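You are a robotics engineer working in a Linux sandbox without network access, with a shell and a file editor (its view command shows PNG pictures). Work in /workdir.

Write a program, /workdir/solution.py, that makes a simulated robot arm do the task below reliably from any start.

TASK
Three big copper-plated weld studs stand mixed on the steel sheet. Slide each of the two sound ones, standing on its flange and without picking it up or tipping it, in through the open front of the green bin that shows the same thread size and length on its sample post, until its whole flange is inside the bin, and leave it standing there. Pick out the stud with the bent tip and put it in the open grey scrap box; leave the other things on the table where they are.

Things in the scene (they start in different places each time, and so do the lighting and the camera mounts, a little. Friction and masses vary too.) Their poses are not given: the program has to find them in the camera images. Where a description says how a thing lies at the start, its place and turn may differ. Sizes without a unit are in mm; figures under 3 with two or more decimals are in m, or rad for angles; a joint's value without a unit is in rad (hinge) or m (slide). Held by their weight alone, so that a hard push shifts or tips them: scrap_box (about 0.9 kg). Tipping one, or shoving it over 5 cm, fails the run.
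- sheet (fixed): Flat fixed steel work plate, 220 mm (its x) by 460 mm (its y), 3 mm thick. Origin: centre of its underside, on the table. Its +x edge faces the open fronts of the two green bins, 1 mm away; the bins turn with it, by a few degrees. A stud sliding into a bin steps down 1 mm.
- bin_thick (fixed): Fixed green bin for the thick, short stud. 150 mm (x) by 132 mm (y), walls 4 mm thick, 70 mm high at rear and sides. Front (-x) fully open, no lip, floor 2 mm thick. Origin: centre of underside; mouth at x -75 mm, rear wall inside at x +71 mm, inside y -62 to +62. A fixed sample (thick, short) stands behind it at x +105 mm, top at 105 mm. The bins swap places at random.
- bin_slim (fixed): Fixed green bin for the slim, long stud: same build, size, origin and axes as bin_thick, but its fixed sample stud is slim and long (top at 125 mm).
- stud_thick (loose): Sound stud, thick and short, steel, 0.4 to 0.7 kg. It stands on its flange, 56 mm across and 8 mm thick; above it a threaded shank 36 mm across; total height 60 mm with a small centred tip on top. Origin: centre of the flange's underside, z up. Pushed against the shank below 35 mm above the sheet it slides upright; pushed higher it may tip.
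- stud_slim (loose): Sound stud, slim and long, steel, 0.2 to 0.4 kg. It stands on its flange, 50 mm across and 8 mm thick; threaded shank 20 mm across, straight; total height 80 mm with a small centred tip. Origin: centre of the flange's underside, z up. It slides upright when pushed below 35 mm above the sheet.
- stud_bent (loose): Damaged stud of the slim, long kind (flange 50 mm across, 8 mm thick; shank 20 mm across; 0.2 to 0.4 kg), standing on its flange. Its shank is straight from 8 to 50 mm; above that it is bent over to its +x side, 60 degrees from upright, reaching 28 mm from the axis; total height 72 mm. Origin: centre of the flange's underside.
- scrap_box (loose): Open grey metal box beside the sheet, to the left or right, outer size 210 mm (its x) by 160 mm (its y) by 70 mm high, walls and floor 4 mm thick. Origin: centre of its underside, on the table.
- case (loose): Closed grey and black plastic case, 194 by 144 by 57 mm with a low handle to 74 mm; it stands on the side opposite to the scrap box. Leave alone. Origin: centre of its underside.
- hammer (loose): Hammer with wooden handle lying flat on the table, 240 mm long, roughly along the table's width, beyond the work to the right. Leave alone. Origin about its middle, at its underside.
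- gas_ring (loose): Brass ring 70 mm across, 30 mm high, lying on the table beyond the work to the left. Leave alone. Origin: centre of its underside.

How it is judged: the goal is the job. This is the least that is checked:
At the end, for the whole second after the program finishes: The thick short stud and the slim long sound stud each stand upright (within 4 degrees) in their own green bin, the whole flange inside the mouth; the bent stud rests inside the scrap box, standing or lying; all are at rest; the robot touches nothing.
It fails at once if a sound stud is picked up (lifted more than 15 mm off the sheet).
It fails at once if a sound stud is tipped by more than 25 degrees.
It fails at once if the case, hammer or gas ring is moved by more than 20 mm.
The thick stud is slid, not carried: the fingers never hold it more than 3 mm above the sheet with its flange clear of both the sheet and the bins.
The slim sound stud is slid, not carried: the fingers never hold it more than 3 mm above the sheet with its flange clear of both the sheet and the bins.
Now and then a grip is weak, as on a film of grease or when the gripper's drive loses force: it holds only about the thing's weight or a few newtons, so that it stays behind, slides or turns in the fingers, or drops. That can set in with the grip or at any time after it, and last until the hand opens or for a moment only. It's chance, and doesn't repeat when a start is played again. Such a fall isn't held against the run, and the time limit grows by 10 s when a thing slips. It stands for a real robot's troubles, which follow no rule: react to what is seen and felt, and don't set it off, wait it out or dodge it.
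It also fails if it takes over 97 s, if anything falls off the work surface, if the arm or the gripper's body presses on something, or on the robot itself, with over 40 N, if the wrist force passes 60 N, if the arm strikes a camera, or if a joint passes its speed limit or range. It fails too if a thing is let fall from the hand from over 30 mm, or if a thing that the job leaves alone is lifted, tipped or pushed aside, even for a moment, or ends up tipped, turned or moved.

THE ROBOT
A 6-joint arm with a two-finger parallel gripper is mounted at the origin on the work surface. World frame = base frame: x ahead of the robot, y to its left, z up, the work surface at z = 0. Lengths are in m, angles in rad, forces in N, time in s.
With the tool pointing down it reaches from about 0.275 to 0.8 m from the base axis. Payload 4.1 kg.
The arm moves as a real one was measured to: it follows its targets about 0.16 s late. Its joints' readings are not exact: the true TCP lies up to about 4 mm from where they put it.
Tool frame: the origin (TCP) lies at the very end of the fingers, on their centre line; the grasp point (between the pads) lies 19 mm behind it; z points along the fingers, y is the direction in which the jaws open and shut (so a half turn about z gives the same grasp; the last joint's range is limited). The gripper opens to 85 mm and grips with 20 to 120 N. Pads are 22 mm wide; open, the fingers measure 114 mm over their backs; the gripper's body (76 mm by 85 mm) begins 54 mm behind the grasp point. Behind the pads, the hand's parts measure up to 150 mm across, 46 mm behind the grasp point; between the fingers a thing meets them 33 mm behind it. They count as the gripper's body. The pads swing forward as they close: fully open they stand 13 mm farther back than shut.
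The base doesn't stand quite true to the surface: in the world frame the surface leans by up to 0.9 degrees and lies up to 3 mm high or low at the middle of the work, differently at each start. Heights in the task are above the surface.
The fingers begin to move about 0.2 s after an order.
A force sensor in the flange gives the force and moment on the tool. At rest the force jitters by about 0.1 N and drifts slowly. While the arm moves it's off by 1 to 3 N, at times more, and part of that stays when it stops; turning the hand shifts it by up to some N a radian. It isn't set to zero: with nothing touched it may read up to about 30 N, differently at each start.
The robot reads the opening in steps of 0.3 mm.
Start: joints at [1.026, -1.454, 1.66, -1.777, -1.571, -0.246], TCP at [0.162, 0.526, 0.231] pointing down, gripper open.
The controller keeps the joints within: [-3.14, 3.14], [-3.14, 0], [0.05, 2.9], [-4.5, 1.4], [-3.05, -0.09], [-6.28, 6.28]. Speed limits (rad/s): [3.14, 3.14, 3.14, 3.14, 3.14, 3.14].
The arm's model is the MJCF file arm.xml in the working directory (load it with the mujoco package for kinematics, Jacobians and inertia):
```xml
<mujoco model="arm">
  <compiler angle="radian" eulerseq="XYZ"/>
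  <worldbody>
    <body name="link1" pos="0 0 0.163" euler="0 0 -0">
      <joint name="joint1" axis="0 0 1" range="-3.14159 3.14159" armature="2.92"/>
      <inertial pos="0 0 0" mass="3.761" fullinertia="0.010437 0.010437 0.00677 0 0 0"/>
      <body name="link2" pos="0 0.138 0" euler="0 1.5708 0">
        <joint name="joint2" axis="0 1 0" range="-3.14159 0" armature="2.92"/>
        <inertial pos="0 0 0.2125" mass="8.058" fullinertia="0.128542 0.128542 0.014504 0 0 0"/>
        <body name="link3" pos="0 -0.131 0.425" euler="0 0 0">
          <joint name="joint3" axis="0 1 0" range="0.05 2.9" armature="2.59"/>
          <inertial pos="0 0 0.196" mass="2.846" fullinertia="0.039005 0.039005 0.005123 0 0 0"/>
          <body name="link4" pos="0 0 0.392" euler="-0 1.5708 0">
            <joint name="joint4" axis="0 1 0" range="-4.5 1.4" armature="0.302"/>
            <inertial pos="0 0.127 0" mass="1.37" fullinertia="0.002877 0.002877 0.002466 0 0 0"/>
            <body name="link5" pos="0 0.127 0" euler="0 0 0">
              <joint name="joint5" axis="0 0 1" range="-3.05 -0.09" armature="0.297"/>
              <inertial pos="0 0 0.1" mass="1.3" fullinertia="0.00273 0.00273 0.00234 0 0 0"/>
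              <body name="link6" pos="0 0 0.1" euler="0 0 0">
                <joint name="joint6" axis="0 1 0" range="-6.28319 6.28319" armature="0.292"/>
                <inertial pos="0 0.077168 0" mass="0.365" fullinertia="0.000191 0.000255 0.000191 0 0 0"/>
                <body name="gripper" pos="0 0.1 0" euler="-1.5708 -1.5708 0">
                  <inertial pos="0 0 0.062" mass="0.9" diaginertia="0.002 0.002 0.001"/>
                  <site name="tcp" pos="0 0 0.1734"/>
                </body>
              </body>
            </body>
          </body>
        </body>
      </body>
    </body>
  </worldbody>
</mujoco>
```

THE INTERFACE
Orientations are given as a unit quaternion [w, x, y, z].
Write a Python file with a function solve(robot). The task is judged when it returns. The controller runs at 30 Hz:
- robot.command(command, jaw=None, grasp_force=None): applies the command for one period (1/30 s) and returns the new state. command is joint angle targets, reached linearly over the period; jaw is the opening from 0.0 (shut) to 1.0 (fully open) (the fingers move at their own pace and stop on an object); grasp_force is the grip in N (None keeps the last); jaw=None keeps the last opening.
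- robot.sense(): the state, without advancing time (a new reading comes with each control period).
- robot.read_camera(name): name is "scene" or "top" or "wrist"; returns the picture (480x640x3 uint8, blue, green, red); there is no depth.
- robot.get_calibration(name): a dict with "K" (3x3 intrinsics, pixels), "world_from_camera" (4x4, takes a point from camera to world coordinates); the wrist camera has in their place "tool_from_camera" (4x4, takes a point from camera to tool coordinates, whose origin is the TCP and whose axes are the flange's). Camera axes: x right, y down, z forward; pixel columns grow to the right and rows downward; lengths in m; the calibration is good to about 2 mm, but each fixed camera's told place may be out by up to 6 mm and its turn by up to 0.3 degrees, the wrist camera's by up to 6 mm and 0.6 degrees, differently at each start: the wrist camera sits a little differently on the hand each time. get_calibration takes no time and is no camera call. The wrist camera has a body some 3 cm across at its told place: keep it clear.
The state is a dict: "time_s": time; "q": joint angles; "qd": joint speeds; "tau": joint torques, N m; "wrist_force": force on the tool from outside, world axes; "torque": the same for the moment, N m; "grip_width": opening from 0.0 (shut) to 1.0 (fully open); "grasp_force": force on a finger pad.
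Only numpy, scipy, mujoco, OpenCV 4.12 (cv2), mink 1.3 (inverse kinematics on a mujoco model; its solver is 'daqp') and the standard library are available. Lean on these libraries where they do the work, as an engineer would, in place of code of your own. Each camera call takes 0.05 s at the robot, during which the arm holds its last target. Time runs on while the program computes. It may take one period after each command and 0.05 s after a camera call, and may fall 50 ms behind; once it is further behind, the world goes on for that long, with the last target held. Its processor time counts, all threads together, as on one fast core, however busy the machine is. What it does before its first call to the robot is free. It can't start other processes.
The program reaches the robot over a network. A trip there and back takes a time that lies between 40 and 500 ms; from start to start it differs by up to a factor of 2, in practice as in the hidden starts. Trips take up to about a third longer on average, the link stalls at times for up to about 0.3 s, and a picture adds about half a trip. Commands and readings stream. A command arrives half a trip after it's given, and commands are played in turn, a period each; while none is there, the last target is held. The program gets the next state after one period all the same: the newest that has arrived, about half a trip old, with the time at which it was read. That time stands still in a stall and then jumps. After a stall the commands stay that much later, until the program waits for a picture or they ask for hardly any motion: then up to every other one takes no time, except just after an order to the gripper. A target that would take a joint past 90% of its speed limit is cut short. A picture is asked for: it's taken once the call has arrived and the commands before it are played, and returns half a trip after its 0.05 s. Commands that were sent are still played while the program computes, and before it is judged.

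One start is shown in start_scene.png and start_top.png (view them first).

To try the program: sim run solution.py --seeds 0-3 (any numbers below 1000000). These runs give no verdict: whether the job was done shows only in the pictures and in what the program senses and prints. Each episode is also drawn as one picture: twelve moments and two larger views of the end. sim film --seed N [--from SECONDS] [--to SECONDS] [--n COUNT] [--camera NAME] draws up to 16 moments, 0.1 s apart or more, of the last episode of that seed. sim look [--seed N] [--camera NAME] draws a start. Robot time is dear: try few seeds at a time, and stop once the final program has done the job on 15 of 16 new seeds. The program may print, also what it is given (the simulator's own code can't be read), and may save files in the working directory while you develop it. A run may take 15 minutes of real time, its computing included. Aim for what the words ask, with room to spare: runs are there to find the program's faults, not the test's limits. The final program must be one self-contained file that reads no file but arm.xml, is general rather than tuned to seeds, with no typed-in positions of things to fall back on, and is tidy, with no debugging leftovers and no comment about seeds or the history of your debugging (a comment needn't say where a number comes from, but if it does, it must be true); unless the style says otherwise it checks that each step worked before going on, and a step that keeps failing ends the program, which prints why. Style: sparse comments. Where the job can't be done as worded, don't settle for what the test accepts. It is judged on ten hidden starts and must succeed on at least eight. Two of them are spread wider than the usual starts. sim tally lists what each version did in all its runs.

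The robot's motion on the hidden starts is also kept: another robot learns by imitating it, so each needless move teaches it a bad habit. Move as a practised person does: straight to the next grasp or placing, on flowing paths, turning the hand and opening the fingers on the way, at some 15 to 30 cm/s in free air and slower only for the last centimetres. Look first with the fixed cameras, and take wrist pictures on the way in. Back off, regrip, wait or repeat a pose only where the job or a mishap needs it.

View /workdir/start_scene.png

View /workdir/start_top.png

```bash
cd /workdir; ls -la; cat arm.xml; sim --help; sim run --help; sim look --help; sim film --help; nproc; python -V
```

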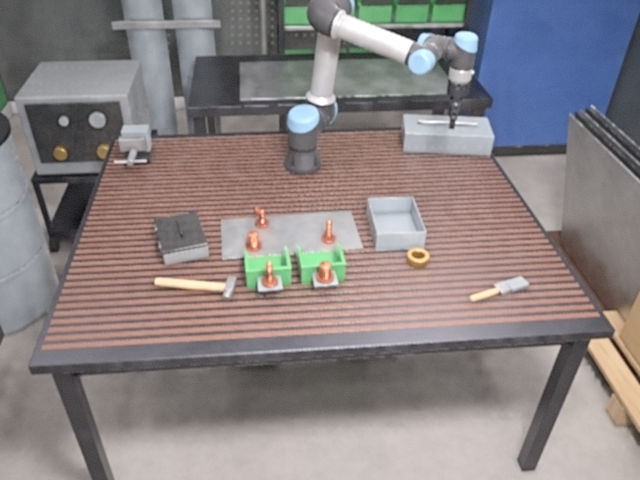

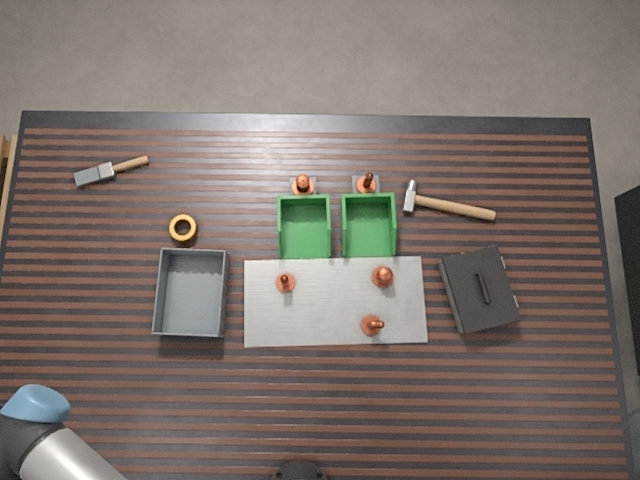

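```text
total 800
drwxr-xr-x  3 agent agent   4096 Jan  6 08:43 .
drwxr-xr-x 23 root  root    4096 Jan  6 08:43 ..
-rw-r--r--  1 agent agent   1908 Jan  1  1970 arm.xml
drwxr-xr-x  2 agent agent   4096 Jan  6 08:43 pics
-rw-r--r--  1 agent agent 403309 Jan  1  1970 start_scene.png
-rw-r--r--  1 agent agent 397283 Jan  1  1970 start_top.png
<mujoco model="arm">
  <compiler angle="radian" eulerseq="XYZ"/>
  <worldbody>
    <body name="link1" pos="0 0 0.163" euler="0 0 -0">
      <joint name="joint1" axis="0 0 1" range="-3.14159 3.14159" armature="2.92"/>
      <inertial pos="0 0 0" mass="3.761" fullinertia="0.010437 0.010437 0.00677 0 0 0"/>
      <body name="link2" pos="0 0.138 0" euler="0 1.5708 0">
        <joint name="joint2" axis="0 1 0" range="-3.14159 0" armature="2.92"/>
        <inertial pos="0 0 0.2125" mass="8.058" fullinertia="0.128542 0.128542 0.014504 0 0 0"/>
        <body name="link3" pos="0 -0.131 0.425" euler="0 0 0">
          <joint name="joint3" axis="0 1 0" range="0.05 2.9" armature="2.59"/>
          <inertial pos="0 0 0.196" mass="2.846" fullinertia="0.039005 0.039005 0.005123 0 0 0"/>
          <body name="link4" pos="0 0 0.392" euler="-0 1.5708 0">
            <joint name="joint4" axis="0 1 0" range="-4.5 1.4" armature="0.302"/>
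            <inertial pos="0 0.127 0" mass="1.37" fullinertia="0.002877 0.002877 0.002466 0 0 0"/>
            <body name="link5" pos="0 0.127 0" euler="0 0 0">
              <joint name="joint5" axis="0 0 1" range="-3.05 -0.09" armature="0.297"/>
              <inertial pos="0 0 0.1" mass="1.3" fullinertia="0.00273 0.00273 0.00234 0 0 0"/>
              <body name="link6" pos="0 0 0.1" euler="0 0 0">
                <joint name="joint6" axis="0 1 0" range="-6.28319 6.28319" armature="0.292"/>
                <inertial pos="0 0.077168 0" mass="0.365" fullinertia="0.000191 0.000255 0.000191 0 0 0"/>
                <body name="gripper" pos="0 0.1 0" euler="-1.5708 -1.5708 0">
                  <inertial pos="0 0 0.062" mass="0.9" diaginertia="0.002 0.002 0.001"/>
                  <site name="tcp" pos="0 0 0.1734"/>
                </body>
              </body>
            </body>
          </body>
        </body>
      </body>
    </body>
  </worldbody>
</mujoco>usage: sim [-h] {run,look,film,tally} ...

positional arguments:
  {run,look,film,tally}

options:
  -h, --help            show this help message and exit
usage: sim run [-h] [--seeds SEEDS] [--film] program

positional arguments:
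  program

options:
  -h, --help     show this help message and exit
  --seeds SEEDS
  --film
usage: sim look [-h] [--seed SEED] [--camera CAMERA]

options:
  -h, --help       show this help message and exit
  --seed SEED
  --camera CAMERA
usage: sim film [-h] [--seed SEED] [--from START] [--to STOP] [--n N]
                [--camera CAMERA]

options:
  -h, --help       show this help message and exit
  --seed SEED
  --from START
  --to STOP
  --n N
  --camera CAMERA
4
Python 3.13.15
```

```bash
cd /workdir; mkdir -p data; cat > grab.py <<'E'
import numpy as np, cv2, pickle, time, os
def solve(robot):
    d={}
    s=robot.sense(); print(s)
    for n in ("top","scene","wrist"):
        d[n]=robot.read_camera(n); d[n+'_cal']=robot.get_calibration(n); print(n,robot.sense()['time_s'],d[n+'_cal'])
    d['s']=s
    print(os.getcwd(), [a for a in dir(robot) if a[0]!='_'])
    pickle.dump(d,open('data/g_%d.pkl'%time.time_ns(),'wb'))
E
time sim run grab.py --seeds 0-1; ls data pics; sim look --seed 2 --camera top; sim tally
```

```text
seed 0: ran (1.82 s)
  peaks (forces smoothed over 0.04 s; joint_speed as a share of its limit): {'wrist_N': 0.02, 'joint_speed': 0.0}
  printed:
    {'time_s': 0.0, 'q': array([ 1.025904, -1.4535  ,  1.660008, -1.777296, -1.5708  , -0.246108]), 'qd': array([ 3.62735666e-04, -2.43652434e-04, -1.24408436e-03,  7.26124043e-04,
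           -1.29085731e-03,  1.63405746e-05]), 'tau': array([-1.34808862e-02, -2.79021501e+01, -2.26580796e+01, -2.52174310e+00,
           -1.68571547e-02,  3.41337469e-03]), 'wrist_force': array([ 3.16013526,  5.70063629, -9.52476234]), 'torque': array([ 0.14272599, -0.18276548, -0.06117397]), 'grasp_force': 0.0, 'grip_width': 0.9985011709601873}
    top 0.1417 {'K': array([[458.52073699,   0.        , 308.82210174],
           [  0.        , 458.52073699, 246.99463966],
           [  0.        ,   0.        ,   1.        ]]), 'world_from_camera': array([[ 0.02310136, -0.98032086,  0.1960544 ,  0.33969464],
           [-0.999721  , -0.02168645,  0.00936082, -0.03918852],
           [-0.00492488, -0.19621595, -0.98054834,  1.17319985],
           [ 0.        ,  0.        ,  0.        ,  1.        ]])}
    scene 0.3 {'K': array([[590.74666899,   0.        , 306.5274567 ],
           [  0.        , 590.74666899, 240.93548688],
           [  0.        ,   0.        ,   1.        ]]), 'world_from_camera': array([[ 0.10326415,  0.6104676 , -0.78528073,  2.06280205],
           [ 0.99453653, -0.05123881,  0.09094879, -0.20378582],
           [ 0.01528444, -0.79038212, -0.61242346,  1.20875788],
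           [ 0.        ,  0.        ,  0.        ,  1.        ]])}
    wrist 0.475 {'K': array([[334.06423101,   0.        , 318.9453463 ],
           [  0.        , 334.06423101, 235.47316831],
           [  0.        ,   0.        ,   1.        ]]), 'tool_from_camera': array([[ 1.81323824e-05, -9.50888477e-01, -3.09533687e-01,
             7.98760082e-02],
           [ 9.99999673e-01,  2.67580113e-04, -7.63427309e-04,
            -1.96366258e-02],
           [ 8.08759291e-04, -3.09533572e-01,  9.50888171e-01,
            -1.42735106e-01],
           [ 0.00000000e+00,  0.00000000e+00,  0.00000000e+00,
             1.00000000e+00]])}
    /workdir ['PlanningError', 'command', 'get_calibration', 'read_camera', 'sense']
seed 1: ran (1.79 s)
  peaks (forces smoothed over 0.04 s; joint_speed as a share of its limit): {'wrist_N': 0.03, 'joint_speed': 0.0}
  printed:
    {'time_s': 0.0, 'q': array([ 1.025904, -1.4535  ,  1.659996, -1.777296, -1.5708  , -0.246096]), 'qd': array([-1.06026586e-04,  9.69623027e-05, -6.54507045e-04,  2.41131476e-06,
            4.63934027e-04,  3.52364457e-04]), 'tau': array([-3.98582452e-01, -2.73597774e+01, -2.27353361e+01, -2.54336176e+00,
           -1.68417487e-02,  7.82871264e-03]), 'wrist_force': array([ 0.74582887, -5.70062927, -2.46326697]), 'torque': array([-0.0543932 ,  0.02510246, -0.06144877]), 'grasp_force': 0.0, 'grip_width': 0.9985011709601873}
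    top 0.1333 {'K': array([[458.52073699,   0.        , 308.82210174],
           [  0.        , 458.52073699, 246.99463966],
           [  0.        ,   0.        ,   1.        ]]), 'world_from_camera': array([[-1.24704932e-01, -9.73835091e-01,  1.89983935e-01,
             3.53074652e-01],
           [-9.92193519e-01,  1.22235883e-01, -2.47064702e-02,
            -7.77042004e-03],
           [ 8.37173556e-04, -1.91581848e-01, -9.81476283e-01,
             1.15505933e+00],
           [ 0.00000000e+00,  0.00000000e+00,  0.00000000e+00,
             1.00000000e+00]])}
    scene 0.2917 {'K': array([[590.74666899,   0.        , 306.5274567 ],
           [  0.        , 590.74666899, 240.93548688],
           [  0.        ,   0.        ,   1.        ]]), 'world_from_camera': array([[ 0.10639278,  0.61488638, -0.78140599,  2.06153368],
           [ 0.99417095, -0.07957896,  0.07274143, -0.17195102],
           [-0.01745576, -0.78459029, -0.6197688 ,  1.18990809],
           [ 0.        ,  0.        ,  0.        ,  1.        ]])}
    wrist 0.4583 {'K': array([[334.06423101,   0.        , 318.9453463 ],
           [  0.        , 334.06423101, 235.47316831],
           [  0.        ,   0.        ,   1.        ]]), 'tool_from_camera': array([[ 1.81323824e-05, -9.50888477e-01, -3.09533687e-01,
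             7.98764140e-02],
           [ 9.99999673e-01,  2.67580113e-04, -7.63427309e-04,
            -1.96357311e-02],
           [ 8.08759291e-04, -3.09533572e-01,  9.50888171e-01,
            -1.42742777e-01],
           [ 0.00000000e+00,  0.00000000e+00,  0.00000000e+00,
             1.00000000e+00]])}
    /workdir ['PlanningError', 'command', 'get_calibration', 'read_camera', 'sense']
2 run
data:
g_1799225099672058662.pkl
g_1799225099730692475.pkl

pics:
picture: /workdir/pics/look_1.png
version 1, grab.py: 2 runs, on seeds 0-1; peak wrist force 0 N, highest fall 0 mm, largest shift of a thing to be left alone 0 mm
The program as it stands hasn't run.

real	0m6.418s
user	0m0.035s
sys	0m0.000s
```

```bash
cd /workdir; rm data/*; cat > grab.py <<'E'
import numpy as np, cv2, pickle, time, os
def solve(robot):
    d={}
    s=robot.sense()
    for n in ("top","scene","wrist"):
        d[n]=robot.read_camera(n); d[n+'_cal']=robot.get_calibration(n)
    d['s']=s
    f='data/g_%d.pkl'%time.time_ns()
    pickle.dump(d,open(f,'wb')); print('FILE',f)
E
sim run grab.py --seeds 0-23 > g.log; python - <<'E'
import re,os,pickle,cv2,numpy as np
t=open('g.log').read()
for m in re.finditer(r'seed (\d+): ran.*?FILE (\S+)',t,re.S): os.rename(m[2],'data/s%s.pkl'%m[1])
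D=[pickle.load(open('data/s%d.pkl'%i,'rb')) for i in range(24)]
for k in range(2):
    ims=[d['top'][110:410,100:580] for d in D[12*k:12*k+12]]
    cv2.imwrite('m%d.png'%k,np.vstack([np.hstack(ims[3*r:3*r+3]) for r in range(4)]))
cv2.imwrite('w.png',D[0]['wrist'])
E
grep -c ran g.log
```

View /workdir/m0.png

View /workdir/m1.png

View /workdir/w.png

```text
24
```

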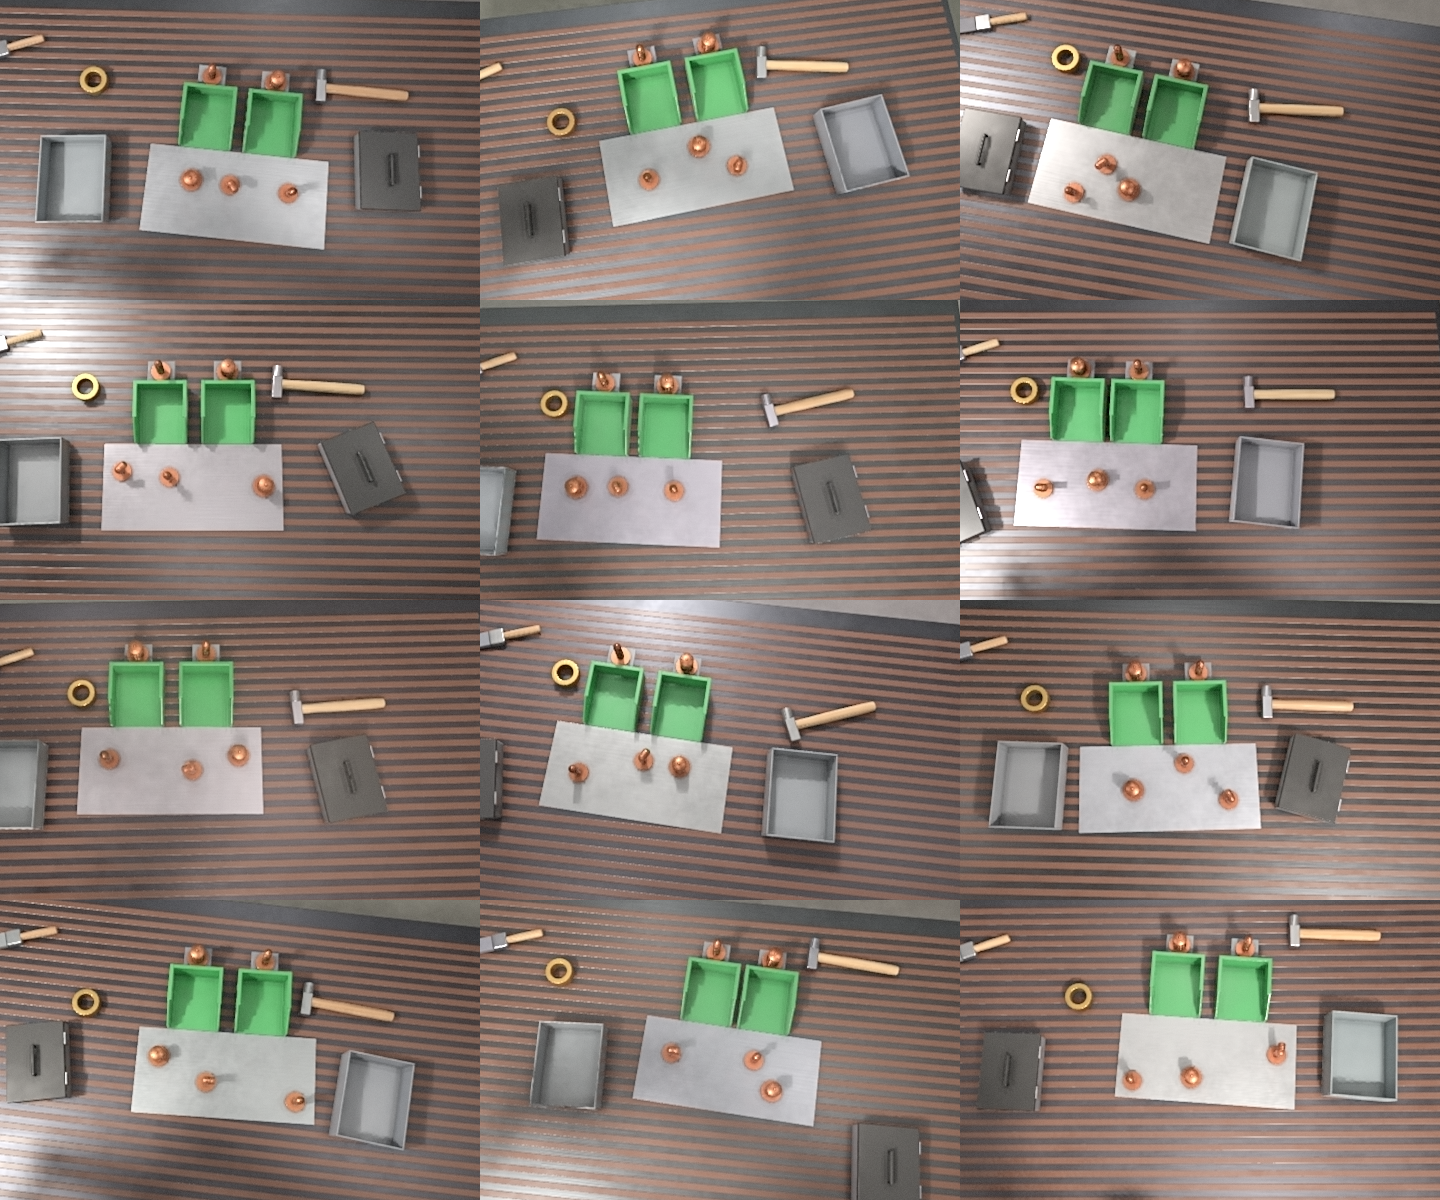

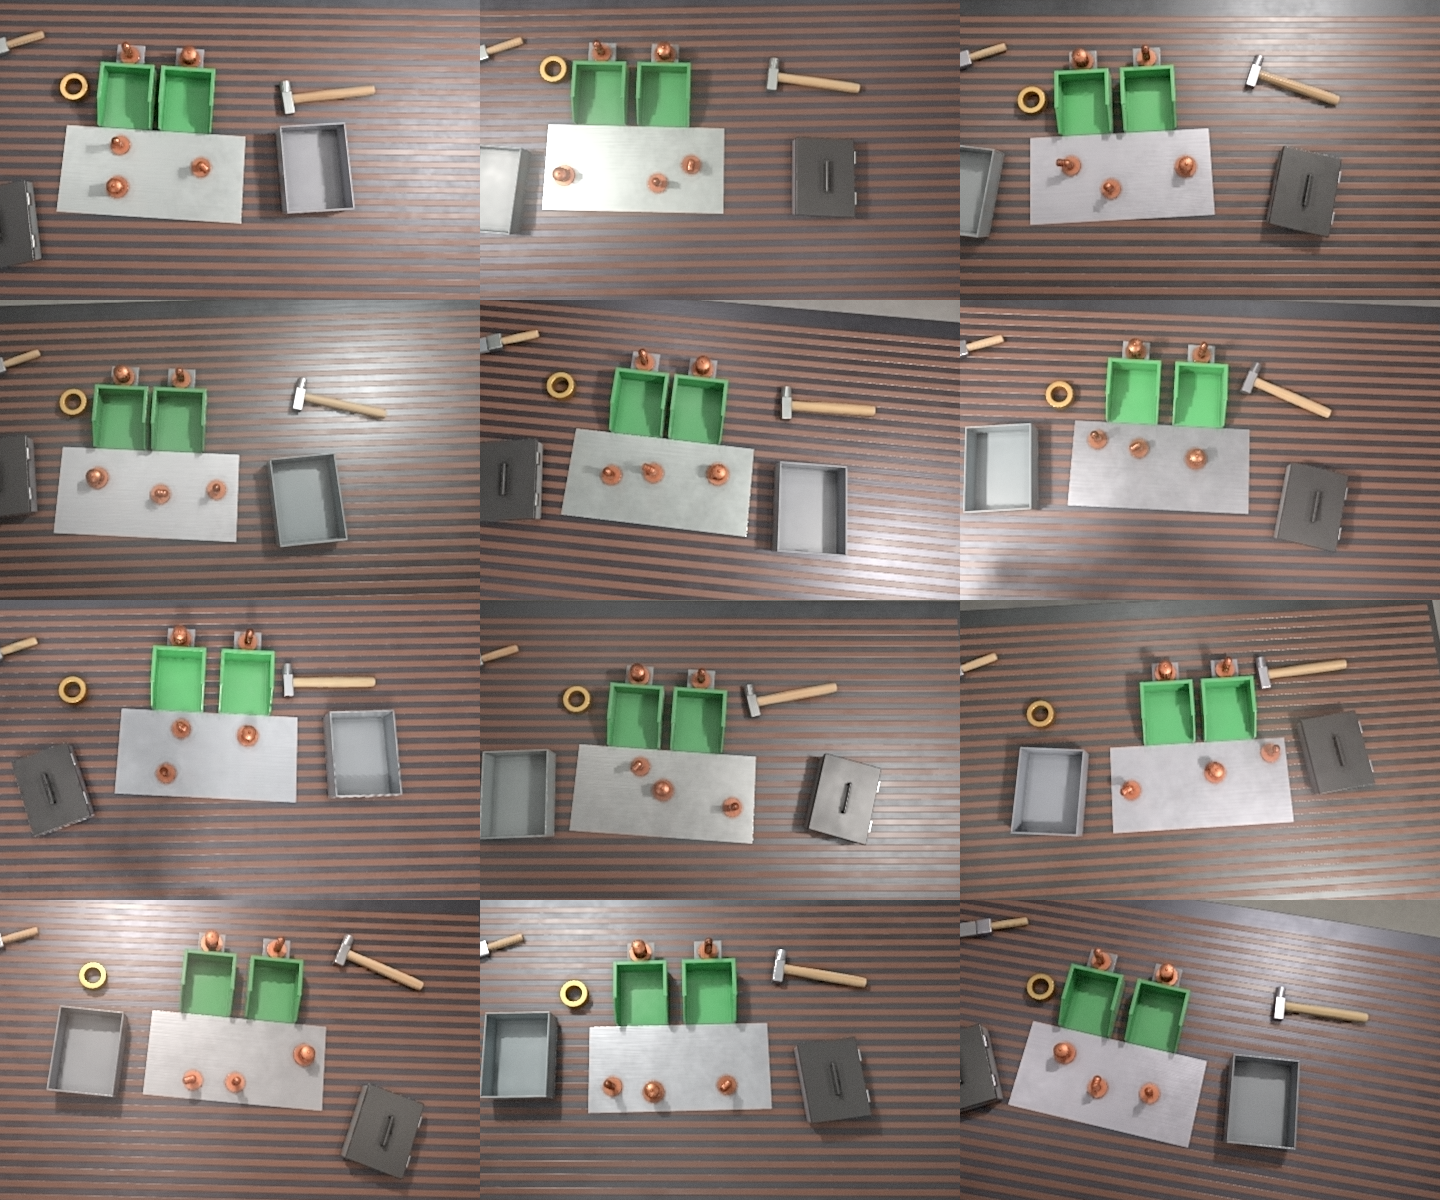

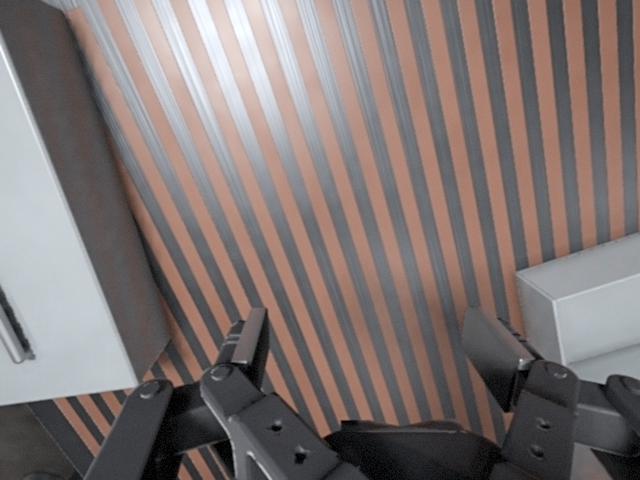

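```bash
cd /workdir; cat > zoom.py <<'E'
import pickle,cv2,numpy as np
D=[pickle.load(open('data/s%d.pkl'%i,'rb')) for i in range(24)]
def crop(d,n,w,h,z):
    c=d[n+'_cal'];T=np.linalg.inv(c['world_from_camera']);p=c['K']@(T@[0.58,0,0,1])[:3];p=(p[:2]/p[2]).astype(int)
    return cv2.resize(d[n][p[1]-h:p[1]+h,p[0]-w:p[0]+w],None,fx=z,fy=z,interpolation=cv2.INTER_CUBIC)
cv2.imwrite('m0.png',np.vstack([np.hstack([crop(D[i],'top',110,95,4) for i in r]) for r in ((2,13),(6,20))]))
cv2.imwrite('m1.png',np.vstack([np.hstack([crop(D[i],'scene',110,65,4) for i in r]) for r in ((2,13),(6,20),(7,19))]))
E
python zoom.py
```

View /workdir/m0.png

View /workdir/m1.png

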